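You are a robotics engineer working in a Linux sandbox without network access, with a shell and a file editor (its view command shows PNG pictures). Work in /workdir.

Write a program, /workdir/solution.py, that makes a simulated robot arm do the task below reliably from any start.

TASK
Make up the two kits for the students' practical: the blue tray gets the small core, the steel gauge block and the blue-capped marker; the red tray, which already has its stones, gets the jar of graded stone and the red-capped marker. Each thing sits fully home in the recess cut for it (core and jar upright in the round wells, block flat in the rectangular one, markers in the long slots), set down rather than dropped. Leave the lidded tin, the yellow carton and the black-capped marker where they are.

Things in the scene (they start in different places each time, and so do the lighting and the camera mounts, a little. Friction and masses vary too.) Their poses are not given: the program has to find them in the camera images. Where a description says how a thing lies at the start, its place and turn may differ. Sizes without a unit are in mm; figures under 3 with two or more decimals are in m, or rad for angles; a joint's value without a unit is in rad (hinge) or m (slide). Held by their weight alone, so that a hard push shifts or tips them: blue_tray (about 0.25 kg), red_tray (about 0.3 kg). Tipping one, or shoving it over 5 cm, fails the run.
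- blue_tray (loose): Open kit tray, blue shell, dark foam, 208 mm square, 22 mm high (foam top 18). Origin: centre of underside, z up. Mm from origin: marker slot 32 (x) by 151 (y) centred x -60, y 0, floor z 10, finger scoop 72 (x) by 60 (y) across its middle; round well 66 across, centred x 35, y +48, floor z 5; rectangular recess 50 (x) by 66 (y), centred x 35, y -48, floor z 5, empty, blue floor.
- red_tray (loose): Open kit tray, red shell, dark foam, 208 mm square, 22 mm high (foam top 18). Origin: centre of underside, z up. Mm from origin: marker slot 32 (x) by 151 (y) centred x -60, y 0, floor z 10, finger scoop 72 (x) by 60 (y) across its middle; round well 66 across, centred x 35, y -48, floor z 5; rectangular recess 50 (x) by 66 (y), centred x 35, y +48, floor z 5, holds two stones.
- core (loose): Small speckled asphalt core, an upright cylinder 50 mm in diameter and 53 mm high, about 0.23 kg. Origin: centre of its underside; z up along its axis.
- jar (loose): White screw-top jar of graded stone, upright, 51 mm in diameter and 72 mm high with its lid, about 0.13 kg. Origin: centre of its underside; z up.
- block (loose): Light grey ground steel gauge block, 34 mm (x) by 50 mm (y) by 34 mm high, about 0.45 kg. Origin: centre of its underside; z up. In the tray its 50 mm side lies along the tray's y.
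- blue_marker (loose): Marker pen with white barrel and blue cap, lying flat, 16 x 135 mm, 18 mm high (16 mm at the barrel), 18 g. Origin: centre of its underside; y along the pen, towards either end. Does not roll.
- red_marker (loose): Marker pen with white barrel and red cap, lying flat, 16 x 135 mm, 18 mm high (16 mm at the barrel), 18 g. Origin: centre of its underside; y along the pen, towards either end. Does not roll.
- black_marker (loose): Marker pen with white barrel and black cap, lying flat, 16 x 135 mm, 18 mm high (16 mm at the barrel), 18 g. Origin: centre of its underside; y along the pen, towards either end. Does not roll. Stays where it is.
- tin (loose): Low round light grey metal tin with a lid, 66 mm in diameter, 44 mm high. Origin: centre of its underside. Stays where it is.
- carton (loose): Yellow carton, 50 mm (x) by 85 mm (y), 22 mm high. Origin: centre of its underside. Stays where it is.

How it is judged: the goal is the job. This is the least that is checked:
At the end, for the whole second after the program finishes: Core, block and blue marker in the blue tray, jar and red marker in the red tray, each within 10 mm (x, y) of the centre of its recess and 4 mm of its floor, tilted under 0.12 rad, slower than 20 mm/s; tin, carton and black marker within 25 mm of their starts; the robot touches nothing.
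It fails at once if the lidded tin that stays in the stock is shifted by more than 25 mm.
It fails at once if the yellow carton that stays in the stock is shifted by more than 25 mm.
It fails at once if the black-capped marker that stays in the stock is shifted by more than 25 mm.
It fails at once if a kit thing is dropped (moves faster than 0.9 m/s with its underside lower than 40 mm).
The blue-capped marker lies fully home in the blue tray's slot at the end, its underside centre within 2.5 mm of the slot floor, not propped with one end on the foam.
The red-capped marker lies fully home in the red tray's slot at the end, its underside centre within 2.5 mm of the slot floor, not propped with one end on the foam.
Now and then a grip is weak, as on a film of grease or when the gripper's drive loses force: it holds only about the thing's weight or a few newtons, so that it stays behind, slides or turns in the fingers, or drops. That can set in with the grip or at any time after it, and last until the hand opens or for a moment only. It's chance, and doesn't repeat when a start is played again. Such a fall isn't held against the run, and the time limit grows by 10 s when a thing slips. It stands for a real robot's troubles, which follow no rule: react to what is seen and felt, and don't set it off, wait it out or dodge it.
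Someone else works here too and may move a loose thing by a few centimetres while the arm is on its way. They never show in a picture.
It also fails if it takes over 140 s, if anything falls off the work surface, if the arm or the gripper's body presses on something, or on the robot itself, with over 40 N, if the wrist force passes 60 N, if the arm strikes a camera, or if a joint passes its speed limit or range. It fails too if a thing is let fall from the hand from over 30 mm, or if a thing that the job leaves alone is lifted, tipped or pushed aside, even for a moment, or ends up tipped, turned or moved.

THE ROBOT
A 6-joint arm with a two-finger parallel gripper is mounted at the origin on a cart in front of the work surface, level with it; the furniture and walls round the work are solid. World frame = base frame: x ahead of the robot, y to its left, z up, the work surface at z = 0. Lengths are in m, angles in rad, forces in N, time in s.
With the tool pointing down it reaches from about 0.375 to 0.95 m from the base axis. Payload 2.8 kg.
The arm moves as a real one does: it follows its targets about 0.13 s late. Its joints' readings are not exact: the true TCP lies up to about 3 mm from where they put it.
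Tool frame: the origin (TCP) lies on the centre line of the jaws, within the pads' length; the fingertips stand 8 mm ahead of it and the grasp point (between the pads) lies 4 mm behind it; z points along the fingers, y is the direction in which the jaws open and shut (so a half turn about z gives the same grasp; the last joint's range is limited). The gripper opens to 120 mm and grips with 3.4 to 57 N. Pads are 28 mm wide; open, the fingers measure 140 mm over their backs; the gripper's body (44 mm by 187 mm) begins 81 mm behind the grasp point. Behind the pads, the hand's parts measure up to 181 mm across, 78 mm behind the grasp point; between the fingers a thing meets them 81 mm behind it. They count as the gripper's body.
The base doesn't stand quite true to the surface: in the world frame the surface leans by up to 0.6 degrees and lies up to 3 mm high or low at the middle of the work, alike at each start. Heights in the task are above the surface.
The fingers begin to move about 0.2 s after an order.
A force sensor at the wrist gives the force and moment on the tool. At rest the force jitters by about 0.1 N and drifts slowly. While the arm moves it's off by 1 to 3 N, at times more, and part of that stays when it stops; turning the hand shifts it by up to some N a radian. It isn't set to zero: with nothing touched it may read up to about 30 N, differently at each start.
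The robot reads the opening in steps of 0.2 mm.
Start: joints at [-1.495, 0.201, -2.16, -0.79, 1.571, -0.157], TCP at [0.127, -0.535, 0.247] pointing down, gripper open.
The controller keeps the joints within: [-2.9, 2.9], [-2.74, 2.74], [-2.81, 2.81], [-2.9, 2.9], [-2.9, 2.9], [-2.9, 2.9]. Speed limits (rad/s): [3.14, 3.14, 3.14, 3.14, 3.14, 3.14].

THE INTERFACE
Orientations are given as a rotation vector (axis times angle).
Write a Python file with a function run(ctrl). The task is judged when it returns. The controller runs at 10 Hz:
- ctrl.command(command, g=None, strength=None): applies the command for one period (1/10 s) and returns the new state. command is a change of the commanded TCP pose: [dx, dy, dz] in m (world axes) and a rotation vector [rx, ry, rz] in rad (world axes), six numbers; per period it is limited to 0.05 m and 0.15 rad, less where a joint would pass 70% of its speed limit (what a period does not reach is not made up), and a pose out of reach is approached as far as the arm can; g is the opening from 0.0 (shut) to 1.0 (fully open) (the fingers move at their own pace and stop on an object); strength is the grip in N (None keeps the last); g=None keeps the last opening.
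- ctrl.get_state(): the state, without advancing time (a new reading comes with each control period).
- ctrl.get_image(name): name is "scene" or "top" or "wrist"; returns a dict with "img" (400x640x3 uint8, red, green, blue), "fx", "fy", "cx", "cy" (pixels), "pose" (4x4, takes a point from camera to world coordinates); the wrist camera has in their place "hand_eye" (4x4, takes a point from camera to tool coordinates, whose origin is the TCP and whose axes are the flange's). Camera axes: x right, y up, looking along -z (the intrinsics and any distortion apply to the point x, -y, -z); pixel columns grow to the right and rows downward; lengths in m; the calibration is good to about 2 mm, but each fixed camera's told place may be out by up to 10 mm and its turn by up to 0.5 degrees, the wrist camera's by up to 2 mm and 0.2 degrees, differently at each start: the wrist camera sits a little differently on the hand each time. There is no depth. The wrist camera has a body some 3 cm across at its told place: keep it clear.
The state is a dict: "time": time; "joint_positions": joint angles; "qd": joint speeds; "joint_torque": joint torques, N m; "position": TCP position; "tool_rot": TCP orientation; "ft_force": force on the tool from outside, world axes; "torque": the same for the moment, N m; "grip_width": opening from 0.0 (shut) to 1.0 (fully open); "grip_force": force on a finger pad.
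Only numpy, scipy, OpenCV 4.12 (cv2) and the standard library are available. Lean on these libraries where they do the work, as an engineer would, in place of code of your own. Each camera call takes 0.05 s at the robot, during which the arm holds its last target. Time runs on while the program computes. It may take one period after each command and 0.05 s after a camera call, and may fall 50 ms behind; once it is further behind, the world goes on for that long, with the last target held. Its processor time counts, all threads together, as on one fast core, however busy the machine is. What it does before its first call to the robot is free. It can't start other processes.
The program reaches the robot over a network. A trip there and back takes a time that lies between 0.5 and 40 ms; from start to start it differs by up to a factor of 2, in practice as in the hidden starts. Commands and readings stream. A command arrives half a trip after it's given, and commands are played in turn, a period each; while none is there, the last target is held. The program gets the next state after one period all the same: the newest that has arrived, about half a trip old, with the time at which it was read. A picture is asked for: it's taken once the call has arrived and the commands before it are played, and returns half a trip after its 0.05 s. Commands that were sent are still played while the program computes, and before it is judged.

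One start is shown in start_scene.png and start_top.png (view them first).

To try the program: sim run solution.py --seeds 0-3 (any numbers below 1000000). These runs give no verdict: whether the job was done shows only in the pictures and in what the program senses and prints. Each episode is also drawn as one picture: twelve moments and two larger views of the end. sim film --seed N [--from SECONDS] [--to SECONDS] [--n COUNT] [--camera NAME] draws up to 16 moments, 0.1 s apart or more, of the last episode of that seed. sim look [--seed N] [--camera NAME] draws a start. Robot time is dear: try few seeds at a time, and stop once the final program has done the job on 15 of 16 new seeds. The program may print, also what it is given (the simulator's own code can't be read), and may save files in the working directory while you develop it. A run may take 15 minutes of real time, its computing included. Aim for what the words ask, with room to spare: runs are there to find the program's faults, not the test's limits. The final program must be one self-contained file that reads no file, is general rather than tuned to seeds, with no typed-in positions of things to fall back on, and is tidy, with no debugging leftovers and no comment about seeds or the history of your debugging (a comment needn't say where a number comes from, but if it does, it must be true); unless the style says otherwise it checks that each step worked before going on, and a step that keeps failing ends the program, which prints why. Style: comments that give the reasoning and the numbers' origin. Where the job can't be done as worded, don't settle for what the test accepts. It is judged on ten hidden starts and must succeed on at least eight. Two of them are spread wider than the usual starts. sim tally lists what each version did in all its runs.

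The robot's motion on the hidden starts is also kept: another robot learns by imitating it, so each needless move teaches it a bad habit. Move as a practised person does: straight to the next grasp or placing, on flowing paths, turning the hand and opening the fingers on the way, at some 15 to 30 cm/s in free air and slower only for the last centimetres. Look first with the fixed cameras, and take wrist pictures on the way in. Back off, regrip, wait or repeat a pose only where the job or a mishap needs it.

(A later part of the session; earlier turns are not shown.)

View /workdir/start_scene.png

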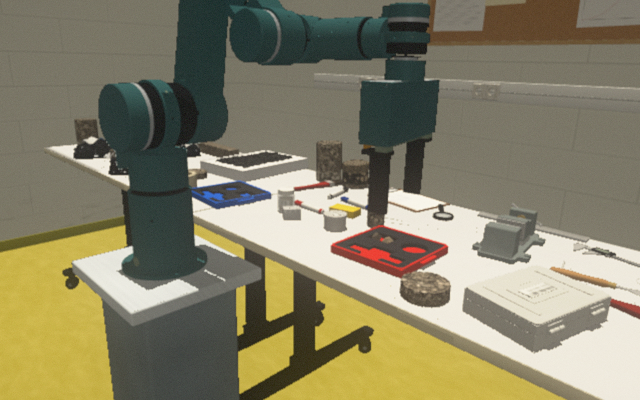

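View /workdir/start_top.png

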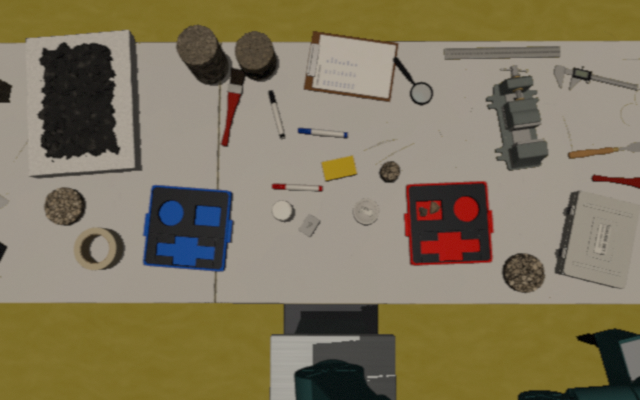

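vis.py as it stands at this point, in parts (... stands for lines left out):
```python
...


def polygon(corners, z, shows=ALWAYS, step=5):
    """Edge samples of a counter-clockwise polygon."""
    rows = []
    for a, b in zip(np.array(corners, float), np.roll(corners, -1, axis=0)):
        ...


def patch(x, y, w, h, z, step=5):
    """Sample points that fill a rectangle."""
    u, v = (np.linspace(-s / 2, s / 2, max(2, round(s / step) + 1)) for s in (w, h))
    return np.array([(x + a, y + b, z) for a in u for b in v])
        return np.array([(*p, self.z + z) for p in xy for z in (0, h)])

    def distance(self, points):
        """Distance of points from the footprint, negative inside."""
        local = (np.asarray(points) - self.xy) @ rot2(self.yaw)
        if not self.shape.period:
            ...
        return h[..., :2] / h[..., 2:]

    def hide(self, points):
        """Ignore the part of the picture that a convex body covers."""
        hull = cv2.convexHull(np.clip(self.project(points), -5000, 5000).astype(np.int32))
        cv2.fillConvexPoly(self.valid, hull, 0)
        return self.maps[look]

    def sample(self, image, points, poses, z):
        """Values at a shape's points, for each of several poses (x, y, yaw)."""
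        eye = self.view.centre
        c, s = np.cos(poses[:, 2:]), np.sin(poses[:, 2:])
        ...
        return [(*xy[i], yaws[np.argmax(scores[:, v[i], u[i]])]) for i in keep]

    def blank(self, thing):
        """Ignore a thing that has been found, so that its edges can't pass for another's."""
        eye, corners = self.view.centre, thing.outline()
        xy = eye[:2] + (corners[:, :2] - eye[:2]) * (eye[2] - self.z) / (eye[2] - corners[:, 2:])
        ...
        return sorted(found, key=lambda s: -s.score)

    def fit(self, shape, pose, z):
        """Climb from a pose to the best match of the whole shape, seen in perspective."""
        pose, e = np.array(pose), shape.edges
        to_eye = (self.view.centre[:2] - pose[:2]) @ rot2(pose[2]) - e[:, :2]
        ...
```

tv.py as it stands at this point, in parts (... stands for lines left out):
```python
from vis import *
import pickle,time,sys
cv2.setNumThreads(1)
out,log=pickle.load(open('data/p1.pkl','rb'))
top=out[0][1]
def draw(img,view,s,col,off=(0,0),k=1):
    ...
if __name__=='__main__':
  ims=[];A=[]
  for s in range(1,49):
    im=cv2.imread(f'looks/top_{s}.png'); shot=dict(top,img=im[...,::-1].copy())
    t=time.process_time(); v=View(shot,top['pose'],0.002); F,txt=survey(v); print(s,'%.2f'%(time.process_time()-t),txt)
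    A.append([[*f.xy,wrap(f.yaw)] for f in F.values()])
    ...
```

```bash
cd /workdir; cat > solution.py <<'E'
"""Make up two kits: five things go from the stock into their recesses in two foam trays.

The top camera finds everything at the start. The wrist camera finds each thing, and each tray,
again on the way in, which removes the top camera's error and notices what has been moved.
All work is done in a frame that lies in the table's surface.
"""
import itertools
from dataclasses import dataclass, replace

import cv2
import numpy as np
from scipy import fft
from scipy.optimize import linprog
from scipy.signal.windows import tukey
from scipy.spatial.transform import Rotation, Slerp

MM = 1e-3
TICK = 0.1

# The surface, from touching it with the fingertips at seven places: z = 0.005 (x - 0.5) - 0.0055 y.
TILT = Rotation.from_rotvec([-0.0055, -0.005, 0])
SURFACE_ORIGIN = np.array([0, 0, -0.0025])

# The arm's first target, as the task gives it (yaw = joint 1 - joint 6). The first readings sag 4 mm below it.
START_POSITION, START_YAW = np.array([0.127, -0.535, 0.247]), -1.338
INNER_REACH = 0.36      # any nearer to the base axis and the elbow meets its limit
MAX_TWIST = 2.2         # hand against arm; the last joint ends at 2.9
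TIP = 8 * MM            # fingertips ahead of the TCP
FULL_OPENING = 120 * MM
FINGER = 12 * MM        # 10 mm thick by the task's figures, and 2 to spare
EXPOSURE = 0.05         # a picture shows the start of the camera call, the state after it the end

TRAVEL_SPEED, LIFT_SPEED, DESCENT_SPEED = 0.28, 0.22, 0.18
TURN_SPEED = 1.3        # the controller allows 1.5 rad/s
CREEP = 0.7 * MM        # per tick: contact is stiff (12 N/mm measured) and is felt some 0.2 s late
TOUCH, BUMP = 4.0, 9.0  # N, above the sensor's error when creeping and when moving fast

RIM, FOAM = 22 * MM, 18 * MM
ATTEMPTS = 5


@dataclass
class Item:
    tray: str
    recess: tuple       # centre, in the tray's frame
    floor: float
    tips: float         # fingertips above the thing's underside: they must end above the foam or in the scoop
    grip: float         # N: several times the weight, yet it slides before the wrist is overloaded


KIT = {
    "core": Item("blue_tray", (0.035, 0.048), 5 * MM, 22 * MM, 18),
    "block": Item("blue_tray", (0.035, -0.048), 5 * MM, 16 * MM, 24),
    "blue_marker": Item("blue_tray", (-0.060, 0), 10 * MM, 3.5 * MM, 12),
    "jar": Item("red_tray", (0.035, -0.048), 5 * MM, 36 * MM, 15),
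    "red_marker": Item("red_tray", (-0.060, 0), 10 * MM, 3.5 * MM, 12),
}
WELL_Y = {"blue_tray": 48, "red_tray": -48}


class Mishap(Exception):
    """A step went wrong; the thing is looked for and tried again."""


class GiveUp(Exception):
    """The job can't go on."""


def rot2(a):
    return np.array([[np.cos(a), -np.sin(a)], [np.sin(a), np.cos(a)]])


def wrap(a, period=2 * np.pi):
    return (a + period / 2) % period - period / 2


def ramp(v, lo, hi):
    return np.clip((v - lo) / (hi - lo), 0, 1)


def transform(rotation, position):
    t = np.eye(4)
    t[:3, :3], t[:3, 3] = rotation.as_matrix(), position
    return t


TO_SURFACE = np.linalg.inv(transform(TILT, SURFACE_ORIGIN))

# ---------------------------------------------------------------- what things look like (mm)
# An edge sample is (x, y, z, direction of its outward normal, when it shows). It shows always,
# or only where its normal faces the camera, or only where it is averted.
ALWAYS, FACING, AVERTED = 0, 1, -1


def rectangle(x, y, w, l):
    return np.array([(-w, -l), (w, -l), (w, l), (-w, l)]) / 2 + (x, y)


def polygon(corners, z, shows=ALWAYS, step=5):
    """Edge samples of a counter-clockwise polygon."""
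    rows = []
    for a, b in zip(corners, np.roll(corners, -1, axis=0)):
        d = b - a
        n = max(2, round(np.hypot(*d) / step))
        rows += [(*(a + d * (i + 0.5) / n), z, np.arctan2(-d[0], d[1]), shows) for i in range(n)]
    return np.array(rows)


def circle(x, y, r, z, shows=ALWAYS):
    return np.array([(x + r * np.cos(a), y + r * np.sin(a), z, a, shows) for a in np.arange(48) * np.pi / 24])


def patch(x, y, w, l, z, step=5):
    """Sample points that fill a rectangle."""
    u, v = (np.linspace(-s / 2, s / 2, max(2, round(s / step) + 1)) for s in (w, l))
    return np.array([(x + a, y + b, z) for a in u for b in v])


def disc(x, y, r, z):
    p = patch(0, 0, 2 * r, 2 * r, z)
    return p[np.hypot(p[:, 0], p[:, 1]) <= r] + (x, y, 0)


class Shape:
    """Edges, and patches (look, weight, points) that should have a look or, if negative, lack it."""

    def __init__(self, size, plane, period, edges, patches, accept):
        self.size = np.array(size) * MM
        self.plane = plane * MM     # height of the face that is searched for
        self.period = period        # the turn after which it looks the same; 0 if it is round
        self.edges = np.vstack(edges) * (MM, MM, MM, 1, 1)
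        self.patches = [(look, weight, points[:, :3] * MM) for look, weight, points in patches]
        self.accept = accept        # least score of a true sighting in full view
        self.radius = np.hypot(*self.size[:2]) / 2 if period else self.size[0] / 2


def cylinder_shape(d, h, patches, accept, lip=ALWAYS):
    edges = [circle(0, 0, d / 2, h, lip), circle(0, 0, d / 2, 0, FACING)]
    return Shape((d, d, h), h, 0, edges, patches, accept)


def box_shape(w, l, h, patches, accept):
    edges = [polygon(rectangle(0, 0, w, l), h, step=3), polygon(rectangle(0, 0, w, l), 0, FACING, 6)]
    return Shape((w, l, h), h, np.pi, edges, patches, accept)


def marker_shape(colour):
    # Measured in wrist pictures: the cap is 34 mm long, the band at the other end 10 mm.
    edges = [polygon(rectangle(0, 50.5, 17, 34), 10, step=3), polygon(rectangle(0, -61, 16, 10), 10, step=3),
             polygon(rectangle(0, -11, 16, 89), 9)]
    patches = [(colour, 0.4, patch(0, 50.5, 8, 26, 12)), (colour, 0.3, patch(0, -61, 8, 4, 12)),
               (colour, -0.3, polygon(rectangle(0, 0, 32, 149), 10, step=12)), ("pale", 0.4, patch(0, -11, 6, 80, 12))]
    return Shape((16, 135, 18), 10, 2 * np.pi, edges, patches, 1.4)


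def tray_shape(colour, well_y):
    cross = np.array([(-96, -30), (-76, -30), (-76, -75.5), (-44, -75.5), (-44, -30), (-24, -30),
                      (-24, 30), (-44, 30), (-44, 75.5), (-76, 75.5), (-76, 30), (-96, 30)])
    recess, shell = rectangle(35, -well_y, 50, 66), rectangle(0, 0, 208, 208)
    # Of a recess the camera sees the near lip and the foot of the far wall.
    edges = [polygon(cross, 18, FACING), polygon(cross, 10, AVERTED),
             polygon(recess, 18, FACING), polygon(recess, 5, AVERTED),
             circle(35, well_y, 33, 18, FACING), circle(35, well_y, 33, 5, AVERTED),
             polygon(shell, 22, AVERTED, 10), polygon(shell, 0, FACING, 10)]
    floors = np.vstack([patch(-60, 0, 16, 135, 14, 8), patch(-60, 0, 56, 44, 14, 12),
                        disc(35, well_y, 24, 12)[::3], patch(35, -well_y, 34, 50, 12, 12)])
    foam = np.vstack([patch(84, 0, 16, 180, 18, 12), patch(-11, 0, 10, 180, 18, 12), patch(35, 0, 50, 10, 18, 12)])
    return Shape((208, 208, 22), 16, 2 * np.pi, edges, [(colour, 0.5, floors), ("dark", 0.5, foam)], 0.9)


# From the plainest to the faintest: each one found is ruled out for those after it.
SHAPES = {
    "blue_tray": tray_shape("blue", WELL_Y["blue_tray"]),
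    "red_tray": tray_shape("red", WELL_Y["red_tray"]),
    "blue_marker": marker_shape("blue"),
    "red_marker": marker_shape("red"),
    "carton": box_shape(50, 85, 22, [("yellow", 0.5, patch(0, 0, 40, 75, 22)),
                                     ("yellow", -0.3, polygon(rectangle(0, 0, 74, 109), 11))], 1.15),
    "core": cylinder_shape(50, 53, [("speckled", 0.6, disc(0, 0, 15, 45)), ("pale", -0.4, disc(0, 0, 18, 45)),
                                    ("speckled", -0.4, circle(0, 0, 44, 26))], 0.95, lip=AVERTED),
    "black_marker": marker_shape("dark"),
    "block": box_shape(34, 50, 34, [("white", 0.2, patch(0, 0, 26, 42, 34)),
                                    ("spot", 0.2, patch(0, 0, 3, 6, 34, 3))], 0.72),
    "jar": cylinder_shape(51, 72, [("plain", 0.3, disc(0, 0, 17, 72)), ("white", 0.2, disc(0, 0, 20, 72)),
                                   ("dark", -0.15, circle(0, 0, 28, 72))], 0.85),
    "tin": cylinder_shape(66, 44, [("pale", 0.3, disc(0, 0, 27, 44)), ("plain", -0.2, disc(0, 0, 11, 44))], 0.8),
}


@dataclass
class Thing:
    """A shape at a place."""
    shape: Shape
    xy: np.ndarray
    yaw: float
    z: float = 0.0      # of its underside
    score: float = 0.0
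    seen: float = 1.0   # share of its edges that were in view

    @property
    def top(self):
        return self.z + self.shape.size[2]

    @property
    def quality(self):
        """Score against the least that a true sighting gets with that much of it in view."""
        return self.score / (self.shape.accept * (0.3 + 0.7 * max(self.seen, 0.5)))

    def to_world(self, local):
        return self.xy + np.asarray(local) @ rot2(self.yaw).T

    def to_local(self, points):
        return (np.asarray(points) - self.xy) @ rot2(self.yaw)

    def footprint(self, margin=0.0):
        w, l = (self.shape.size[:2] + 2 * margin) / MM
        rim = np.vstack([rectangle(0, 0, w, l), polygon(rectangle(0, 0, w, l), 0, step=15)[:, :2]]) \
            if self.shape.period else circle(0, 0, w / 2, 0)[::3, :2]
        return self.to_world(rim * MM)

    def prism(self, margin=3 * MM):
        return np.array([(*p, z) for p in self.footprint(margin) for z in (self.z, self.top)])

    def distance(self, points):
        """Distance of points from the footprint, negative inside."""
        local = self.to_local(points)
        if not self.shape.period:
            return np.linalg.norm(local, axis=-1) - self.shape.radius
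        d = np.abs(local) - self.shape.size[:2] / 2
        return np.linalg.norm(np.maximum(d, 0), axis=-1) + np.minimum(d.max(axis=-1), 0)


# ---------------------------------------------------------------- finding shapes in pictures
class View:
    """A picture and where it was taken from. res is the scale at which it is worth redrawing."""

    def __init__(self, shot, pose, res):
        self.img, self.eye, self.res = shot["img"], pose[:3, 3], res
        lens = np.array([[shot["fx"], 0, shot["cx"]], [0, shot["fy"], shot["cy"]], [0, 0, 1]])
        self.matrix = lens @ np.diag([1, -1, -1]) @ np.linalg.inv(pose)[:3]
        self.valid = np.full(self.img.shape[:2], 255, np.uint8)
        # The table is the largest bright area, so it gives the colour and strength of the light.
        pixels = self.img[::8, ::8].reshape(-1, 3)
        level = pixels.min(axis=1)
        self.white = np.median(pixels[level >= np.percentile(level, 75)], axis=0).astype(np.float32)

    def project(self, points):
        h = np.asarray(points) @ self.matrix[:, :3].T + self.matrix[:, 3]
        return h[..., :2] / h[..., 2:]

    def hide(self, points):
        """Ignore the part of the picture that a convex body covers."""
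        cv2.fillConvexPoly(self.valid, cv2.convexHull(self.project(points).astype(np.int32)), 0)

    def shows(self, thing):
        u, v = np.rint(self.project([*thing.xy, thing.top])).astype(int)
        return 0 <= v < self.img.shape[0] and 0 <= u < self.img.shape[1]


class Chart:
    """Part of a picture redrawn to scale on a level plane (columns along x, rows along y)."""

    def __init__(self, view, centre, half, z):
        self.eye, self.z, self.res = view.eye, z, view.res
        self.origin = np.asarray(centre) - half
        size = tuple(4 * np.ceil(np.ones(2) * half / self.res / 2).astype(int))
        to_world = np.array([[self.res, 0, self.origin[0]], [0, self.res, self.origin[1]], [0, 0, z], [0, 0, 1]])
        warp, flags = view.matrix @ to_world, cv2.INTER_LINEAR | cv2.WARP_INVERSE_MAP
        img = cv2.warpPerspective(view.img, warp, size, flags=flags, borderMode=cv2.BORDER_REPLICATE)
        valid = cv2.warpPerspective(view.valid, warp, size, flags=flags)
        self.valid = cv2.erode(valid, np.ones((3, 3))) / np.float32(255)
        # Logarithms make contrast the same in light and shade; the 8 keeps noise in the blacks down.
        self.log = cv2.log((img.astype(np.float32) + 8) / (view.white + 8))
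        smooth = cv2.GaussianBlur(self.log, (0, 0), 0.6)
        gx, gy = cv2.Scharr(smooth, -1, 1, 0, scale=1 / 32), cv2.Scharr(smooth, -1, 0, 1, scale=1 / 32)
        mean = np.full((1, 3), 1 / 3, np.float32)
        self.tensor = [cv2.transform(a * b, mean) for a, b in ((gx, gx), (gy, gy), (gx, gy))]
        # Edge direction as a doubled angle (either polarity counts), scaled by the strongest edge close
        # by: grey-on-grey outlines then weigh about as much as shadows' borders. 0.006 is above the noise.
        xx, yy, xy = (cv2.GaussianBlur(t, (3, 3), 0.55) for t in self.tensor)
        scale = self.valid / (cv2.dilate(xx + yy, np.ones((3, 3))) + 0.006 ** 2)
        self.maps = {"cos": (xx - yy) * scale, "sin": 2 * xy * scale}

    def map(self, look):
        """How far each pixel has a look: 1 yes, -1 no, 0 out of view. The ramps are on log ratios to the table."""
        if look not in self.maps:
            r, g, b = cv2.split(self.log)
            high, low = np.maximum(np.maximum(r, g), b), np.minimum(np.minimum(r, g), b)
            if look == "red":
                m = ramp(r - np.maximum(g, b), 0.2, 0.45)
            elif look == "blue":
                m = ramp(b - r, 0.15, 0.4)
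            elif look == "yellow":
                m = ramp(np.minimum(r, g) - b, 0.3, 0.6)
            elif look == "dark":
                m = ramp(high, -0.15, -0.65) * ramp(high - low, 0.6, 0.35)
            elif look == "pale":
                m = ramp(low, -0.9, -0.4) * ramp(high - low, 0.6, 0.35)
            elif look == "white":
                m = ramp(low, -0.7, 0.0)
            elif look == "plain":
                m = ramp(np.sqrt(self.tensor[0] + self.tensor[1]), 0.025, 0.005)
            elif look == "spot":    # darker than what is round it: the block's engraving
                m = ramp(self.blur(g, 4 * MM) - self.blur(g, 1.5 * MM), 0.005, 0.03)
            else:                   # speckled: strong gradients in all directions
                xx, yy, xy = (self.blur(t, 3 * MM) for t in self.tensor)
                weakest = (xx + yy) / 2 - np.hypot((xx - yy) / 2, xy)
                m = ramp(np.sqrt(np.maximum(weakest, 0)), 0.015, 0.05)
            self.maps[look] = ((2 * m - 1) * self.valid).astype(np.float32)
        return self.maps[look]

    def blur(self, image, sigma):
        return cv2.GaussianBlur(image, (0, 0), sigma / self.res)

    def pixels(self, x, y, z):
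        """Where points in space appear on the chart."""
        k = (self.eye[2] - self.z) / (self.eye[2] - z)
        return [((self.eye[i] + k * (w - self.eye[i]) - self.origin[i]) / self.res).astype(np.float32)
                for i, w in enumerate((x, y))]

    def sample(self, image, points, poses, z):
        """Values at a shape's points, for each of several poses (x, y, yaw)."""
        c, s = np.cos(poses[:, 2:]), np.sin(poses[:, 2:])
        u, v = self.pixels(poses[:, :1] + c * points[:, 0] - s * points[:, 1],
                           poses[:, 1:2] + s * points[:, 0] + c * points[:, 1], z + points[:, 2])
        return cv2.remap(image, u, v, cv2.INTER_LINEAR)

    def blank(self, thing):
        """Ignore a thing that has been found, so that its edges can't pass for another's."""
        hull = cv2.convexHull(np.rint(np.column_stack(self.pixels(*thing.prism().T))).astype(np.int32))
        for image in (self.valid, *self.maps.values()):
            cv2.fillConvexPoly(image, hull, 0)

    def candidates(self, shape, z, yaws, allowed, count):
        """Likely poses of a shape, by correlating a flat template of it at a coarse scale."""
        shrink = 2 if shape.radius < 0.1 else 4
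        zoom = (self.eye[2] - z - shape.plane) / (self.eye[2] - self.z)
        looks = ["cos", "sin"] + sorted({p[0] for p in shape.patches})
        maps = np.array([cv2.resize(self.map(k), None, fx=1 / shrink, fy=1 / shrink, interpolation=cv2.INTER_AREA)
                         for k in looks])
        size = [fft.next_fast_len(n, real=True) for n in maps.shape[1:]]
        spectra = fft.rfft2(maps, size)
        edges = shape.edges[np.abs(shape.edges[:, 2] - shape.plane) < 15 * MM]
        scores = np.empty((len(yaws), *size), np.float32)
        for i, yaw in enumerate(yaws):
            kernel = np.zeros((len(looks), *size), np.float32)
            double = 2 * (edges[:, 3] + yaw)
            for look, weight, points in [("cos", 1.5 * np.cos(double), edges), ("sin", 1.5 * np.sin(double), edges),
                                         *shape.patches]:
                u, v = np.rint(points[:, :2] @ rot2(yaw).T / (self.res * shrink * zoom)).astype(int).T
                np.add.at(kernel[looks.index(look)], (-v, -u), weight / len(points))
            scores[i] = fft.irfft2((spectra * fft.rfft2(kernel)).sum(axis=0), size)
        best = scores.max(axis=0)
        v, u = np.nonzero((best >= cv2.dilate(best, np.ones((3, 3)))) & (best > 0))
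        on_chart = self.origin + ((np.c_[u, v] + 0.5) * shrink - 0.5) * self.res
        xy = self.eye[:2] + zoom * (on_chart - self.eye[:2])
        keep = np.nonzero(allowed(xy))[0]
        keep = keep[np.argsort(-best[v[keep], u[keep]])[:count]]
        return [(*xy[i], yaws[np.argmax(scores[:, v[i], u[i]])]) for i in keep]

    def fit(self, shape, pose, z, steps=(1.2, 0.6, 0.2)):
        """Climb from a pose to the best match of the whole shape, seen in perspective."""
        pose, e = np.array(pose, float), shape.edges
        eye = (self.eye[:2] - pose[:2]) @ rot2(pose[2])
        e = e[e[:, 4] * ((eye[0] - e[:, 0]) * np.cos(e[:, 3]) + (eye[1] - e[:, 1]) * np.sin(e[:, 3])) >= 0]
        away = np.hypot(*eye)
        if not shape.period and away > shape.radius:
            # A cylinder's flanks, with about one sample for each 3 mm that they measure on the chart.
            n = int(away * shape.size[2] / (self.eye[2] - z) / (3 * MM))
            flanks = np.arctan2(eye[1], eye[0]) + np.array([-1, 1]) * np.arccos(shape.radius / away)
            e = np.vstack([e, *[(shape.radius * np.cos(a), shape.radius * np.sin(a), h, a, ALWAYS)
                                for a in flanks for h in np.linspace(0, shape.size[2], n + 2)[1:-1]]])
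        octant = np.rint(e[:, 3] / (np.pi / 4)) % 8
        sides = (octant[:, None] == np.unique(octant)).astype(float)
        counts = sides.sum(axis=0)
        turns = np.arange(-2, 3) / shape.radius if shape.period else [0]
        grid = np.array(list(itertools.product(range(-2, 3), range(-2, 3), turns))) * self.res
        for step in steps:
            poses = pose + step * grid
            double = 2 * (e[:, 3] + poses[:, 2:])
            match = (self.sample(self.maps["cos"], e, poses, z) * np.cos(double)
                     + self.sample(self.maps["sin"], e, poses, z) * np.sin(double))
            # The root favours an outline that shows all round over one that is strong on a few sides.
            score = np.average(np.sqrt(np.maximum(match @ sides / counts, 0) + 0.01), axis=1, weights=np.sqrt(counts))
            for look, weight, points in shape.patches:
                score += weight * self.sample(self.map(look), points, poses, z).mean(axis=1)
            pose = poses[np.argmax(score)]
        return Thing(shape, pose[:2], pose[2], z, score.max(), self.sample(self.valid, e, pose[None], z).mean())

    def search(self, shape, allowed, z=0.0, yaw=None, count=4):
        """Fits of a shape at the allowed places, and near the given yaw if there is one."""
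        if not shape.period:
            yaws = [0.0]
        elif yaw is None:
            yaws = np.arange(0, shape.period, np.pi / 18)
        else:
            yaws = yaw + np.arange(-4, 5) * 0.12
        return [self.fit(shape, pose, z) for pose in self.candidates(shape, z, yaws, allowed, count)]


def vacant(xy, shape, others):
    """Which places leave room for a shape among other things (to within their errors)."""
    free = np.ones(len(xy), bool)
    for other in others:
        free &= other.distance(xy) > shape.size[0] / 2 - 8 * MM
    return free


def survey(view):
    """Everything in the top camera's picture."""
    things = {}
    chart = Chart(view, (0.52, 0), np.array([0.32, 0.62]), 0.02)   # the table within the arm's reach
    trays = [name for name in SHAPES if name in WELL_Y]
    for name in trays:
        things[name] = max(chart.search(SHAPES[name], lambda xy: xy[:, 0] > 0, count=3), key=lambda t: t.score)
        if things[name].quality < 1:
            raise GiveUp(f"the {name} is not to be seen")
    middle = np.mean([things[name].xy for name in trays], axis=0)
    chart = Chart(view, (0.54, middle[1]), np.array([0.32, 0.38]), 0.03)
    for name, shape in SHAPES.items():
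        if name not in trays:
            # The stock lies between the trays; look-alikes (a magnifier, a brush) lie further out.
            found = chart.search(shape, lambda xy: vacant(xy, shape, things.values()), count=8)
            things[name] = max(found, key=lambda t: t.score - max(0, np.linalg.norm(t.xy - middle) - 0.25))
        chart.blank(things[name])
    return things


# ---------------------------------------------------------------- the arm
def stroke(length, speed, rise=0.45):
    """Shares of a move, one for each tick: the speed rises smoothly, holds, and falls again."""
    length = abs(length)
    duration = length / speed + rise if length > speed * rise else 2 * np.sqrt(length * rise / speed)
    n = max(2, int(np.ceil(duration / TICK)))
    window = tukey(2 * n + 1, min(1, 2 * rise / (n * TICK)))[1::2]
    return window / window.sum()


def overlay(plan, change, shares, delay=0):
    """A plan (one change of pose for each tick) with a further move laid over it."""
    total = np.zeros((max(len(plan), delay + len(shares)), 4))
    total[:len(plan)] = plan
    total[delay:delay + len(shares)] += np.outer(shares, change)
    return total


def reachable(poses):
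    """Poses (x, y, z, yaw) bowed outward where they would come too near the base."""
    poses = np.array(poses)
    poses[..., :2] *= np.maximum(1, INNER_REACH / np.linalg.norm(poses[..., :2], axis=-1, keepdims=True))
    return poses


def pointing_down(yaw):
    return Rotation.from_euler("xz", [np.pi, yaw])


def finger_points(opening):
    """Outline of both fingertips, seen from above, in the hand's frame."""
    return np.array([(x, side * (opening / 2 + y)) for side in (-1, 1)
                     for x in (-14 * MM, 0, 14 * MM) for y in (0, FINGER)])


def placed(points, poses):
    """Points of the hand's frame in the table's, for each pose."""
    poses = np.atleast_2d(poses)
    z = (points[:, 0] + 1j * points[:, 1]) * np.exp(1j * poses[:, 3:]) + poses[:, :1] + 1j * poses[:, 1:2]
    return np.stack([z.real, z.imag], axis=-1)


class Arm:
    """Plays planned moves. A pose is (x, y, z, yaw) of the fingertips' middle, the hand pointing down."""

    def __init__(self, ctrl):
        self.ctrl = ctrl
        self.sent = START_POSITION, pointing_down(START_YAW)
        self.pose = np.r_[TILT.inv().apply(START_POSITION - SURFACE_ORIGIN) - (0, 0, TIP), START_YAW]
        self.plan = np.zeros((0, 4))
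        self.opening, self.strength = FULL_OPENING, None
        self.states = [ctrl.get_state()]

    @property
    def state(self):
        return self.states[-1]

    @property
    def width(self):
        return self.state["grip_width"] * FULL_OPENING

    @property
    def end(self):
        return self.pose + self.plan.sum(axis=0)

    def tool(self, time=None):
        """The measured tool frame, now or at a time just past."""
        a, b = self.states[-2:]
        u = 1.0 if time is None or b["time"] <= a["time"] else np.interp(time, [a["time"], b["time"]], [0, 1])
        turn = Slerp([0, 1], Rotation.from_rotvec([a["tool_rot"], b["tool_rot"]]))(u)
        return TO_SURFACE @ transform(turn, (1 - u) * a["position"] + u * b["position"])

    def measured(self, time=None):
        t = self.tool(time)
        return np.r_[t[:3, 3] + TIP * t[:3, 2], self.pose[3] + wrap(np.arctan2(t[1, 0], t[0, 0]) - self.pose[3])]

    def lift_force(self, count=1):
        return np.median([s["ft_force"][2] for s in self.states[-count:]])

    def move(self, change, shares, delay=0):
        self.plan = overlay(self.plan, change, shares, delay)

    def rise_to(self, z):
        self.move((0, 0, z - self.end[2], 0), stroke(z - self.end[2], LIFT_SPEED))

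    def halt(self):
        self.plan = self.plan[:0]

    def yield_to_contact(self):
        """Stop, and take back the part of the descent that the arm has not yet made."""
        self.halt()
        self.pose[2] = max(self.pose[2], self.measured()[2] - 0.2 * MM)

    def step(self):
        self.pose, self.plan = self.pose + self.plan[:1].sum(axis=0), self.plan[1:]
        x, y, z, yaw = reachable(self.pose)
        position, turn = TILT.apply([x, y, z + TIP]) + SURFACE_ORIGIN, TILT * pointing_down(yaw)
        change = np.r_[position - self.sent[0], (turn * self.sent[1].inv()).as_rotvec()]
        self.sent = position, turn
        self.states.append(self.ctrl.command(change, g=self.opening / FULL_OPENING, strength=self.strength))

    def finish(self):
        while len(self.plan):
            self.step()

    def top_view(self):
        shot = self.ctrl.get_image("top")
        self.states.append(self.ctrl.get_state())
        return View(shot, TO_SURFACE @ shot["pose"], 2 * MM)

    def wrist_view(self):
        """A wrist picture with the hand masked out, and the hand's pose when it was taken."""
        shot = self.ctrl.get_image("wrist")
        self.states.append(self.ctrl.get_state())
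        time = self.state["time"] - EXPOSURE
        tool = self.tool(time)
        view = View(shot, tool @ shot["hand_eye"], 1 * MM)
        inner = self.width / 2 - 1 * MM
        boxes = [((-0.03, 0.024), (-0.1, 0.1), (-0.1, -0.091))]                     # body
        for side in (-1, 1):
            boxes += [((-0.014, 0.014), side * (inner + np.array([0, 0.014])), (-0.085, TIP)),     # finger
                      ((-0.02, 0.02), side * (inner + np.array([0, 0.045])), (-0.1, -0.078))]      # its carriage
        for box in boxes:
            view.hide(np.array(list(itertools.product(*box))) @ tool[:3, :3].T + tool[:3, 3])
        return view, self.measured(time)


# ---------------------------------------------------------------- the job
@dataclass
class Hold:
    name: str
    thing: Thing    # in the hand's frame: z is its underside against the fingertips
    width: float


class Job:
    def __init__(self, ctrl):
        self.arm = Arm(ctrl)
        self.things = survey(self.arm.top_view())
        self.hold = None

    def run(self):
        todo, attempts = list(KIT), dict.fromkeys(KIT, 0)
        while todo:
            name = self.next_of(todo)
            while name in todo:
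                try:
                    if attempts[name]:
                        self.find_again(name)
                    if not (attempts[name] and self.is_home(name)):
                        self.pick(name)
                        self.place(name)
                    todo.remove(name)
                    print(f"{self.arm.state['time']:5.1f} s  {name} is home")
                except Mishap as mishap:
                    print(f"{self.arm.state['time']:5.1f} s  {name}: {mishap}")
                    attempts[name] += 1
                    if attempts[name] == ATTEMPTS:
                        raise GiveUp(f"{ATTEMPTS} attempts with the {name} failed, the last because {mishap}")
        self.arm.rise_to(max(self.arm.end[2], 0.12))
        self.arm.finish()

    # ---- what is where
    def others(self, name):
        """The things on the table besides this one."""
        return [t for n, t in self.things.items() if n != name and not (self.hold and n == self.hold.name)]

    def home(self, name):
        """A kit thing as it should end up."""
        item = KIT[name]
        tray = self.things[item.tray]
        return Thing(SHAPES[name], tray.to_world(item.recess), tray.yaw, item.floor)

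    def is_home(self, name):
        """Whether all of its outline is inside the recess, which is 8 mm wider all round."""
        thing = self.things[name]
        return self.home(name).distance(thing.footprint()).max() < 8.5 * MM

    def ground(self, points):
        """Height of the table or a tray under points."""
        height = np.zeros(np.shape(points)[:-1])
        for name, well_y in WELL_Y.items():
            x, y = np.moveaxis(self.things[name].to_local(points) / MM, -1, 0)
            edge = np.maximum(abs(x), abs(y))
            slot = ((abs(x + 60) < 16) & (abs(y) < 75.5)) | ((abs(x + 60) < 36) & (abs(y) < 30))
            deep = (np.hypot(x - 35, y - well_y) < 33) | ((abs(x - 35) < 25) & (abs(y + well_y) < 33))
            height += np.select([deep, slot, edge < 100, edge < 104], [5 * MM, 10 * MM, FOAM, RIM])
        return height

    def resting_height(self, thing):
        """Of the middle of a thing's underside: on the lowest plane that clears the ground under it."""
        points = np.vstack([thing.footprint(-2 * MM), thing.footprint(-7 * MM)])
        rows = np.c_[np.ones(len(points)), points - thing.xy]
        return linprog([1, 0, 0], -rows, -self.ground(points), bounds=(None, None)).x[0]

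    def locate(self, view, name, reach=0.06):
        """Look for a thing near where it should be, and note it if it is there."""
        old = self.things[name]
        chart = Chart(view, old.xy, reach + old.shape.radius + 0.015, old.z + old.shape.plane)
        rivals = [t for t in self.others(name) if t.shape.radius < 0.1 and t.z == 0]

        def allowed(xy):
            near = np.linalg.norm(xy - old.xy, axis=1) < reach
            return near if name in WELL_Y else near & vacant(xy, old.shape, rivals)

        found = chart.search(old.shape, allowed, old.z, old.yaw, 2 if name in WELL_Y else 4)
        # Of two like matches the one that needs no move is the likelier.
        new = max(found, key=lambda t: t.score - 2 * np.linalg.norm(t.xy - old.xy), default=None)
        if new is None or new.quality < 1 or new.seen < 0.35:
            return False
        self.things[name] = new
        for inside, item in KIT.items():
            thing = self.things[inside]
            if item.tray == name and thing.z > 0:
                self.things[inside] = replace(thing, xy=new.to_world(old.to_local(thing.xy)),
                                              yaw=thing.yaw + new.yaw - old.yaw)
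        return True

    # ---- choosing
    def twists(self, yaws, xy):
        """Those of some yaws, give or take whole turns, that the last joint can hold at a place."""
        bearing = np.arctan2(xy[1], xy[0])
        yaws = bearing + wrap(np.asarray(yaws) - bearing)
        return yaws[np.abs(yaws - bearing) <= MAX_TWIST]

    def place_yaw(self, name, yaw, turn_in_hand):
        """The yaw nearest to the given one that lines a held thing up with its recess."""
        home = self.home(name)
        yaws = home.yaw - turn_in_hand + np.array([0, np.pi]) if home.shape.period else yaw + np.arange(-8, 9) * 0.1
        return min(self.twists(yaws, home.xy), key=lambda y: abs(y - yaw))

    def grasp(self, name, yaw):
        """(pose, width, opening, clearance) of the grasp with room for the fingers and least turning from a yaw."""
        thing = self.things[name]
        if not thing.shape.period:
            yaws = yaw + np.arange(24) * np.pi / 12
        elif name == "block":
            yaws = thing.yaw + np.arange(4) * np.pi / 2
        else:
            yaws = thing.yaw + np.array([0.5, 1.5]) * np.pi
        tips = thing.z + KIT[name].tips
        near = [t for t in self.others(name) if t.top > tips - 4 * MM and 0 < t.distance(thing.xy) < 0.09]
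        options = []
        for y in self.twists(yaws, thing.xy):
            pose = np.r_[thing.xy, tips, y]
            width = thing.shape.size[int(abs(wrap(y - thing.yaw, np.pi)) < np.pi / 4)]
            # The gap between thing and finger is 11 mm where there is room, else shared with the neighbour.
            for gap in np.arange(11, 3, -1) * MM:
                fingers = placed(finger_points(width + 2 * gap), pose)[0]
                clearance = min([t.distance(fingers).min() for t in near], default=1.0)
                if clearance >= gap - 3 * MM:
                    break
            pose[2] = max(tips, self.ground(fingers).max() + 2.5 * MM)
            turning = abs(y - yaw) + abs(self.place_yaw(name, y, thing.yaw - y) - y)
            crowding = max(0, 15 * MM - clearance) + 11 * MM - gap + pose[2] - tips
            cost = turning + 0.2 * abs(y - np.arctan2(thing.xy[1], thing.xy[0])) + crowding / (4 * MM)
            options.append((cost, (pose, width, width + 2 * gap, clearance)))
        return min(options, key=lambda o: o[0])[1]

    def next_of(self, todo):
        """The first thing of the shortest round; a hemmed-in thing waits until its neighbours are gone."""
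        roomy = [n for n in todo if self.grasp(n, self.arm.end[3])[3] > 8 * MM] or todo
        homes = {n: self.home(n).xy for n in todo}

        def length(order):
            starts = [self.arm.end[:2]] + [homes[n] for n in order]
            return sum(np.linalg.norm(self.things[n].xy - s) for n, s in zip(order, starts))

        return min((o for o in itertools.permutations(todo) if o[0] in roomy), key=length)[0]

    # ---- moving
    def step(self):
        self.arm.step()
        if self.hold and self.arm.width < self.hold.width - 4 * MM:
            self.lose("it slipped out of the fingers")

    def lose(self, why):
        """Note that the held thing was left about where the hand is."""
        thing = self.things[self.hold.name]
        self.things[self.hold.name] = replace(thing, xy=self.arm.measured()[:2])
        self.hold = None
        raise Mishap(why)

    def route(self, goal, opening):
        """Plan the way to a goal; returns the descent, which is kept apart until it is due.

        Rising, crossing and descending overlap as far as the things on the way allow.
        """
        arm = self.arm
        points, hang = finger_points(max(opening, arm.width)), 0.0
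        points = np.vstack([points, finger_points(min(opening, arm.width))])
        if self.hold:
            points, hang = np.vstack([points, self.hold.thing.footprint()]), -self.hold.thing.z
        obstacles = self.others(None)

        def needed(path, margin):
            where = placed(points, path)
            tops = [np.where(t.distance(where).min(axis=1) < margin, t.top, 0) for t in obstacles]
            return np.maximum(np.max(tops, axis=0), RIM) + hang

        def is_clear(plan):
            path = reachable(arm.pose + np.cumsum(plan, axis=0))
            where = placed(points, path)
            in_shaft = [np.linalg.norm(where - placed(points, end), axis=-1).max(axis=1) < 3 * MM
                        for end in (reachable(arm.pose), reachable(goal))]
            return np.all((path[:, 2] >= needed(path, 12 * MM) + 9 * MM) | in_shaft[1]
                          | (in_shaft[0] & (path[:, 2] >= arm.pose[2] - 1e-6)))

        across = (goal - arm.end) * (1, 1, 0, 1)
        shares = max(stroke(np.hypot(*across[:2]), TRAVEL_SPEED), stroke(across[3], TURN_SPEED, 0.35), key=len)
        # 25 mm over the tallest thing near the way: safe, and a thing that slips has not far to fall.
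        cruise = needed(reachable(np.linspace(arm.pose, goal, 40)), 25 * MM).max() + 25 * MM
        if cruise > arm.end[2] + 5 * MM:
            arm.rise_to(cruise)
        delay = next((d for d in range(len(arm.plan)) if is_clear(overlay(arm.plan, across, shares, d))),
                     len(arm.plan))
        arm.move(across, shares, delay)
        down = (0, 0, goal[2] - arm.end[2], 0)
        shares = stroke(down[2], DESCENT_SPEED)
        delay = next((d for d in range(max(0, len(arm.plan) - len(shares)), len(arm.plan))
                      if is_clear(overlay(arm.plan, down, shares, d))), len(arm.plan))
        return overlay(np.zeros((0, 4)), down, shares, delay)

    def approach(self, aim, look, gate):
        """Head for aim(), which gives a pose and an opening, and leave the last of the descent planned.

        look() takes a picture and says if the target was in it. One is taken on the way, and one
        just before the fingertips pass the height gate(), below which they could hit the target.
        """
        arm = self.arm
        goal, opening = aim()
        start = arm.pose.copy()
        descent, glanced, misses = self.route(goal, opening), False, 0
        for _ in range(300):
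            # The fingers keep their opening until they are out of the tray and about to clear its contents.
            if not self.hold and (arm.pose[2] > gate() or np.linalg.norm((arm.pose - start)[:2]) > 0.01):
                arm.opening = opening
            left = np.linalg.norm((goal - arm.pose)[:2])
            at_gate = len(descent) and descent[0, 2] < 0 and arm.pose[2] + descent[0, 2] < gate()
            if at_gate or (not glanced and 0.03 < left < 0.09):
                glanced, seen = True, look()
                new, opening = aim()
                shift = np.linalg.norm((new - goal)[:3]) + 0.05 * abs(new[3] - goal[3])
                if not seen and at_gate:
                    misses += 1
                    if misses == 2:
                        arm.halt()
                        raise Mishap("the wrist camera doesn't find the target")
                    descent = self.route(goal, opening)
                elif at_gate and shift < 6 * MM:
                    arm.move(new - goal, stroke(shift, 0.1, 0.2))
                    arm.move((0, 0, 1, 0), descent[:, 2])
                    return new
                elif not at_gate and shift < 15 * MM:
                    arm.move(new - goal, stroke(left, TRAVEL_SPEED)[:max(3, len(arm.plan))] * 0
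                             + 1 / len(stroke(left, TRAVEL_SPEED)[:max(3, len(arm.plan))]))
                else:
                    descent = self.route(new, opening)
                goal = new
            arm.move(descent[:1].sum(axis=0), [1])
            descent = descent[1:]
            self.step()
        raise Mishap("the target doesn't stay put")

    # ---- picking
    def pick(self, name):
        arm, item = self.arm, KIT[name]
        yaw, width = arm.end[3], None

        def aim():
            nonlocal yaw, width
            pose, width, opening, _ = self.grasp(name, yaw)
            yaw = pose[3]
            return pose, opening

        def look():
            view, _ = arm.wrist_view()
            seen = self.locate(view, name)
            for other, thing in list(self.things.items()):
                near = 0 < thing.distance(self.things[name].xy) < 0.075
                if other != name and near and thing.z == 0 and view.shows(thing):
                    self.locate(view, other, 0.045)
            return seen

        self.approach(aim, look, lambda: self.things[name].top + 8 * MM)
        free = arm.lift_force(5)
        while len(arm.plan):
            if len(arm.plan) == 1:      # the fingers start 0.2 s after the order: as the arm arrives
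                arm.opening, arm.strength = 0.0, item.grip
            arm.step()
            if arm.lift_force() - free > BUMP:
                arm.yield_to_contact()
                raise Mishap("the fingers met something on the way down")
        for tick in range(15):
            before = arm.width
            arm.step()
            if tick >= 2 and abs(arm.width - before) < 0.5 * MM and (arm.state["grip_force"] > 1 or arm.width < MM):
                break
        if abs(arm.width - width) > 4 * MM:
            raise Mishap(f"the fingers closed to {arm.width / MM:.0f} mm, not {width / MM:.0f}")
        self.note_hold(name)

    def note_hold(self, name):
        """See how the thing sits in the fingers. The tray is found with the same camera, so its error cancels."""
        view, hand = self.arm.wrist_view()
        thing = self.things[name]
        # Closing has centred the thing between the fingers and squared it up.
        along = (thing.xy - hand[:2]) @ rot2(hand[3])[:, 0]
        turn = np.rint((thing.yaw - hand[3]) / (np.pi / 2)) * np.pi / 2
        expected = replace(thing, xy=hand[:2] + along * rot2(hand[3])[:, 0], yaw=hand[3] + turn)
        chart = Chart(view, expected.xy, thing.shape.radius + 0.04, thing.z + thing.shape.plane)
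        seen = chart.fit(thing.shape, (*expected.xy, expected.yaw), thing.z)
        xy = seen.xy if seen.quality > 1 else expected.xy
        in_hand = replace(seen, xy=(xy - hand[:2]) @ rot2(hand[3]), yaw=turn, z=thing.z - hand[2])
        self.hold = Hold(name, in_hand, self.arm.width)

    # ---- placing
    def held_at(self, hand):
        held = self.hold.thing
        return replace(held, xy=hand[:2] + rot2(hand[3]) @ held.xy, yaw=hand[3] + held.yaw, z=hand[2] + held.z)

    def place(self, name):
        arm, item = self.arm, KIT[name]
        yaw = arm.end[3]

        def aim():
            nonlocal yaw
            home, held = self.home(name), self.hold.thing
            yaw = self.place_yaw(name, yaw, held.yaw)
            return np.r_[home.xy - rot2(yaw) @ held.xy, home.z - held.z + 2 * MM, yaw], self.hold.width

        def look():
            view, hand = arm.wrist_view()
            view.hide(self.held_at(hand).prism())
            return self.locate(view, item.tray)

        goal = self.approach(aim, look, lambda: RIM + 8 * MM - self.hold.thing.z)
        self.set_down(goal[2] - 2 * MM)
        self.release(name)

    def set_down(self, floor):
        """Finish the descent and creep on until the wrist feels the floor, expected at a height."""
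        arm = self.arm
        free = arm.lift_force(7)
        arm.move((0, 0, -CREEP, 0), np.ones(7), max(0, len(arm.plan) - 2))
        while len(arm.plan):
            self.step()
            slow = arm.measured()[2] < floor + 3 * MM
            if arm.lift_force() - free > (TOUCH if slow else BUMP):
                arm.yield_to_contact()
                break

    def release(self, name):
        """Open, start upward, and check from above the thing that it sits in its recess."""
        arm = self.arm
        left = self.held_at(arm.measured())
        width, self.hold = self.hold.width, None
        arm.opening = width + 14 * MM
        for _ in range(10):
            arm.step()
            if arm.width > width + 2 * MM:
                break
        self.things[name] = replace(left, z=KIT[name].floor)
        view, _ = arm.wrist_view()
        chart = Chart(view, left.xy, left.shape.radius + 0.04, KIT[name].floor + left.shape.plane)
        self.things[name] = chart.fit(left.shape, (*left.xy, left.yaw), KIT[name].floor)
        if not self.is_home(name):
            raise Mishap("it is not fully in its recess")

    # ---- after a mishap
    def find_again(self, name):
        """Open the hand, rise for a wider view, and look all round the place where the thing was last."""
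        arm, last = self.arm, self.things[name]
        arm.halt()
        arm.opening = min(FULL_OPENING, max(arm.width, last.shape.size[0]) + 14 * MM)
        for height in (0.11, 0.22):
            arm.rise_to(max(height, arm.end[2]))
            arm.finish()
            view, _ = arm.wrist_view()
            found = []
            for z in (0, FOAM):
                chart = Chart(view, last.xy, 0.12 + height / 2, z + last.shape.plane)
                for t in chart.search(last.shape, lambda xy: (self.ground(xy) > 0) == (z > 0), z):
                    found.append(chart.fit(t.shape, (*t.xy, t.yaw), self.resting_height(t)))
            best = max(found, key=lambda t: t.score, default=None)
            if best and best.quality > 1:
                self.things[name] = best
                return
        raise Mishap("it is nowhere to be seen")


def run(ctrl):
    cv2.setNumThreads(1)    # the time of all threads counts, so more of them gain nothing
    try:
        Job(ctrl).run()
    except GiveUp as why:
        print(f"Stopped: {why}")
E
python3 - <<'E'
s=open('/workdir/solution.py').read()
s=s.replace('''                    arm.move(new - goal, stroke(left, TRAVEL_SPEED)[:max(3, len(arm.plan))] * 0
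                             + 1 / len(stroke(left, TRAVEL_SPEED)[:max(3, len(arm.plan))]))''','''                    arm.move(new - goal, stroke(shift, 0.1, 0.3))''')
open('/workdir/solution.py','w').write(s)
E
cat > devtail.py <<'E'

# ======== development recorder
import pickle as _pk, time as _tm, os as _os, traceback as _tb
_LOG=[]; _EV=[]
def _f(t): return '%s yaw %.3f z %.1f q %.2f seen %.2f'%((t.xy*1e3).round(1),wrap(t.yaw),t.z*1e3,t.quality,t.seen)
class _Rec:
    def __init__(s,c): s.c=c
    def get_state(s): return s.c.get_state()
    def command(s,cmd,g=None,strength=None):
        if 'FAULT' in globals(): g,strength=FAULT(g,strength)
        st=s.c.command(cmd,g=g,strength=strength); _LOG.append(('cmd',np.array(cmd),g,st,_JOB[0].arm.pose.copy())); return st
    def get_image(s,n):
        im=s.c.get_image(n); _LOG.append(('img',n,im,s.c.get_state())); return im
_JOB=[None]
def _say(*a):
    j=_JOB[0]; _EV.append('%6.2f '%j.arm.state['time']+' '.join(map(str,a)))
_wv=Arm.wrist_view
def _wv2(s):
    v,h=_wv(s); _LOG.append(('view',v.matrix,v.eye,v.valid,h,_JOB[0].things,s.state['time'])); _LOG[-1]=_LOG[-1][:5]+({k:(t.xy,t.yaw,t.z) for k,t in _JOB[0].things.items()},s.state['time'],[]); return v,h
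Arm.wrist_view=_wv2
def _note(n,t):
    for e in reversed(_LOG):
        if e[0]=='view': e[7].append((n,t.xy,t.yaw,t.z,t.quality,t.seen)); break
_loc=Job.locate
def _loc2(s,view,name,*a,**k):
    old=s.things[name]; ok=_loc(s,view,name,*a,**k); t=s.things[name]
    _say('  locate',name,ok,_f(t) if ok else '', 'd %.1f'%(np.linalg.norm(t.xy-old.xy)*1e3))
    if ok: _note(name,t)
    return ok
Job.locate=_loc2
_nh=Job.note_hold
def _nh2(s,n):
    _nh(s,n); _say('HOLD',n,_f(s.hold.thing),'w %.1f F %.1f'%(s.hold.width*1e3,s.arm.state['grip_force'])); _note(n,s.held_at(s.arm.measured()))
Job.note_hold=_nh2
_rl=Job.release
def _rl2(s,n,*a):
    h=s.held_at(s.arm.measured()); 
    try: _rl(s,n,*a)
    finally:
        t=s.things[n]; hm=s.home(n); _note(n,t)
        _say('RELEASE',n,'dz %.1f'%((h.z-hm.z)*1e3),'off',(hm.to_local(t.xy)*1e3).round(1),'turn %.3f q %.2f seen %.2f'%(wrap(t.yaw-hm.yaw,np.pi) if t.shape.period else 0,t.quality,t.seen))
Job.release=_rl2
_fa=Job.find_again
def _fa2(s,n):
    _fa(s,n); _say('FOUND',n,_f(s.things[n])); _note(n,s.things[n])
Job.find_again=_fa2
_ji=Job.__init__
def _ji2(s,c): _JOB[0]=s; _ji(s,c)
Job.__init__=_ji2
_run=run
def run(ctrl):
    try: _run(_Rec(ctrl))
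    except Exception: print(_tb.format_exc())
    finally:
        tag='%d'%(_tm.time()*1000%1e9); print('log',tag)
        _pk.dump(_LOG,open('/workdir/data/r%s.pkl'%tag,'wb')); open('/workdir/data/r%s.txt'%tag,'w').write('\n'.join(_EV)+'\n')
        print('\n'.join(e for e in _EV if VERBOSE or 'locate' not in e or 'False' in e))
E
cat > mk.sh <<'E'
cat solution.py devtail.py > dev.py; echo "VERBOSE=${1:-0}" >> dev.py
E
cat > tv.py <<'E'
from solution import *
import pickle,time,sys,glob
cv2.setNumThreads(1)
out,log=pickle.load(open('data/p1.pkl','rb'))
top=out[0][1]
def draw(img,view,s,col,off=(0,0)):
    e=s.shape.edges; e=e[(e[:,4]!=1)]
    P=np.c_[s.to_world(e[:,:2]),e[:,2]+s.z]
    for u in view.project(P)-off: cv2.circle(img,tuple(np.rint(u).astype(int)),0,col,-1)
if __name__=='__main__':
  ims=[]; a=int(sys.argv[1])
  for s in range(a,a+48):
    im=cv2.imread(f'looks/top_{s}.png'); shot=dict(top,img=im[...,::-1].copy())
    t=time.process_time(); v=View(shot,top['pose'],0.002); F=survey(v); print(s,'%.2f'%(time.process_time()-t),' '.join('%s %.2f'%(n[:5],f.quality) for n,f in F.items()))
    c=im[60:310,150:490].copy()
    for n,f in F.items(): draw(c,v,f,{'jar':(0,255,0),'tin':(255,0,255),'block':(0,0,255)}.get(n,(255,255,0)),(150,60))
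    cv2.putText(c,str(s),(5,15),0,0.5,(0,0,0)); ims.append(c)
  for j in (0,1): cv2.imwrite(f'm{j}.png',np.vstack([np.hstack(ims[24*j+i:24*j+i+6]) for i in range(0,24,6)]))
E
python3 -c "
from solution import *
for p in [(0.56,-0.3,0.0019),(0.38,0.14,-0.0015),(0.69,0,0.0009)]: print(TO_SURFACE@np.r_[p,1])
print(pointing_down(0.5).as_matrix().round(2), stroke(0.3,0.28)*0.3, stroke(0.003,0.1,0.2))"
python3 tv.py 1 | awk '{for(i=4;i<=22;i+=2) if(!(i in m)||$i<m[i]){m[i]=$i;w[i]=$1;n[i]=$(i-1)}} END{for(i=4;i<=22;i+=2)print n[i],m[i],w[i]}'; sh mk.sh 1; sim run dev.py --seeds 1
```

```text
[ 5.60010875e-01 -3.00011962e-01 -5.00805725e-05  1.00000000e+00]
[ 3.80002175e-01  1.39997608e-01 -1.30017219e-04  1.00000000e+00]
[ 6.90008375e-01 -9.21237149e-06 -5.00621559e-05  1.00000000e+00]
[[ 0.88  0.48  0.  ]
 [ 0.48 -0.88 -0.  ]
 [-0.    0.   -1.  ]] [0.00078662 0.00652174 0.01530845 0.02303536 0.02608696 0.02608696
 0.02608696 0.02608696 0.02608696 0.02608696 0.02608696 0.02608696
 0.02303536 0.01530845 0.00652174 0.00078662] [0.5 0.5]
blue_ 1.95 10
red_t 1.89 18
blue_ 1.08 41
red_m 1.24 23
carto 1.33 23
core 0.90 41
black 1.07 41
block 1.13 24
jar 1.27 23
tin 1.08 32
seed 1: stopped at 16.76 s: the force at the wrist passed 60 N (16.76 s, 0.43 s of it while the program computed)
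  peaks (forces smoothed over 0.04 s; joint_speed as a share of its limit): {'wrist_N': 61.4, 'joint_speed': 0.45}
  printed:
      7.9 s  core is home
     13.7 s  jar is home
     16.7 s  blue_marker: the fingers met something on the way down
    log 218759470
      2.73   locate core True [469.5  11.6] yaw 0.000 z 0.0 q 1.29 seen 0.61 d 37.3
      2.73   locate carton True [387.7 -37. ] yaw 1.222 z 0.0 q 1.33 seen 1.00 d 16.3
      2.73   locate block True [561.8   8.4] yaw 0.422 z 0.0 q 1.70 seen 1.00 d 14.7
      2.73   locate jar True [508.5 -70.9] yaw 0.000 z 0.0 q 1.50 seen 1.00 d 16.3
      3.47   locate core True [459.   20.5] yaw 0.000 z 0.0 q 1.70 seen 1.00 d 13.8
      3.47   locate carton True [385.9 -36.2] yaw 1.230 z 0.0 q 1.43 seen 1.00 d 2.0
      3.65   locate core True [459.5  21.8] yaw 0.000 z 0.0 q 1.73 seen 1.00 d 1.4
      3.65   locate carton True [385.7 -36. ] yaw 1.222 z 0.0 q 1.46 seen 1.00 d 0.3
      4.83 HOLD core [-0.5  1.8] yaw 1.571 z -21.7 q 1.84 seen 0.61 w 49.8 F 18.0
      6.02   locate blue_tray True [ 546.7 -245.6] yaw 0.221 z 0.0 q 1.55 seen 0.37 d 15.1
      6.70   locate blue_tray True [ 546.9 -245.6] yaw 0.219 z 0.0 q 2.09 seen 0.69 d 0.2
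      7.88 RELEASE core dz 0.1 off [ 3.4 -0.2] turn 0.000 q 1.66 seen 0.88
      8.77   locate jar False  d 0.0
      8.77   locate blue_tray True [ 547.1 -245.6] yaw 0.219 z 0.0 q 1.83 seen 0.69 d 0.2
      8.77   locate red_marker True [632.  -56.9] yaw 1.692 z 0.0 q 1.09 seen 0.57 d 17.9
      9.20   locate jar True [508.3 -72.7] yaw 0.000 z 0.0 q 1.04 seen 1.00 d 1.8
      9.20   locate red_marker True [636.7 -55.4] yaw 1.768 z 0.0 q 1.40 seen 0.68 d 5.0
      9.20   locate block True [561.2   8.6] yaw 0.435 z 0.0 q 1.76 seen 0.53 d 0.6
     10.18 HOLD jar [-2.5 -0.3] yaw 1.571 z -36.3 q 1.19 seen 0.61 w 49.2 F 15.0
     11.77   locate red_tray False  d 0.0
     12.15   locate red_tray False  d 0.0
     12.53   locate red_tray True [491.7 331.5] yaw -0.046 z 0.0 q 1.60 seen 0.49 d 12.7
     12.72   locate red_tray True [491.7 331.7] yaw -0.048 z 0.0 q 1.49 seen 0.45 d 0.2
     13.70 RELEASE jar dz 6.5 off [ 4.5 -0. ] turn 0.000 q 1.23 seen 0.87
     14.58   locate blue_marker True [461.9 157. ] yaw 0.946 z 0.0 q 1.52 seen 0.98 d 11.4
     14.58   locate red_tray True [492.8 333.4] yaw -0.049 z 0.0 q 1.14 seen 0.48 d 1.9
     15.22   locate blue_marker True [457.  154.3] yaw 0.979 z 0.0 q 1.25 seen 0.71 d 5.6
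     15.22   locate tin True [559.7 106.6] yaw 0.000 z 0.0 q 1.45 seen 0.60 d 10.8
     15.50   locate blue_marker True [447.4 141.2] yaw 0.943 z 0.0 q 1.16 seen 0.80 d 16.3
     15.88   locate blue_marker True [438.5 129.4] yaw 0.932 z 0.0 q 1.06 seen 0.82 d 14.8
     16.17   locate blue_marker True [434.8 124.9] yaw 0.932 z 0.0 q 1.09 seen 0.81 d 5.8
seed 1 drawn, picture: /workdir/pics/film_5_1.png
1 run
```

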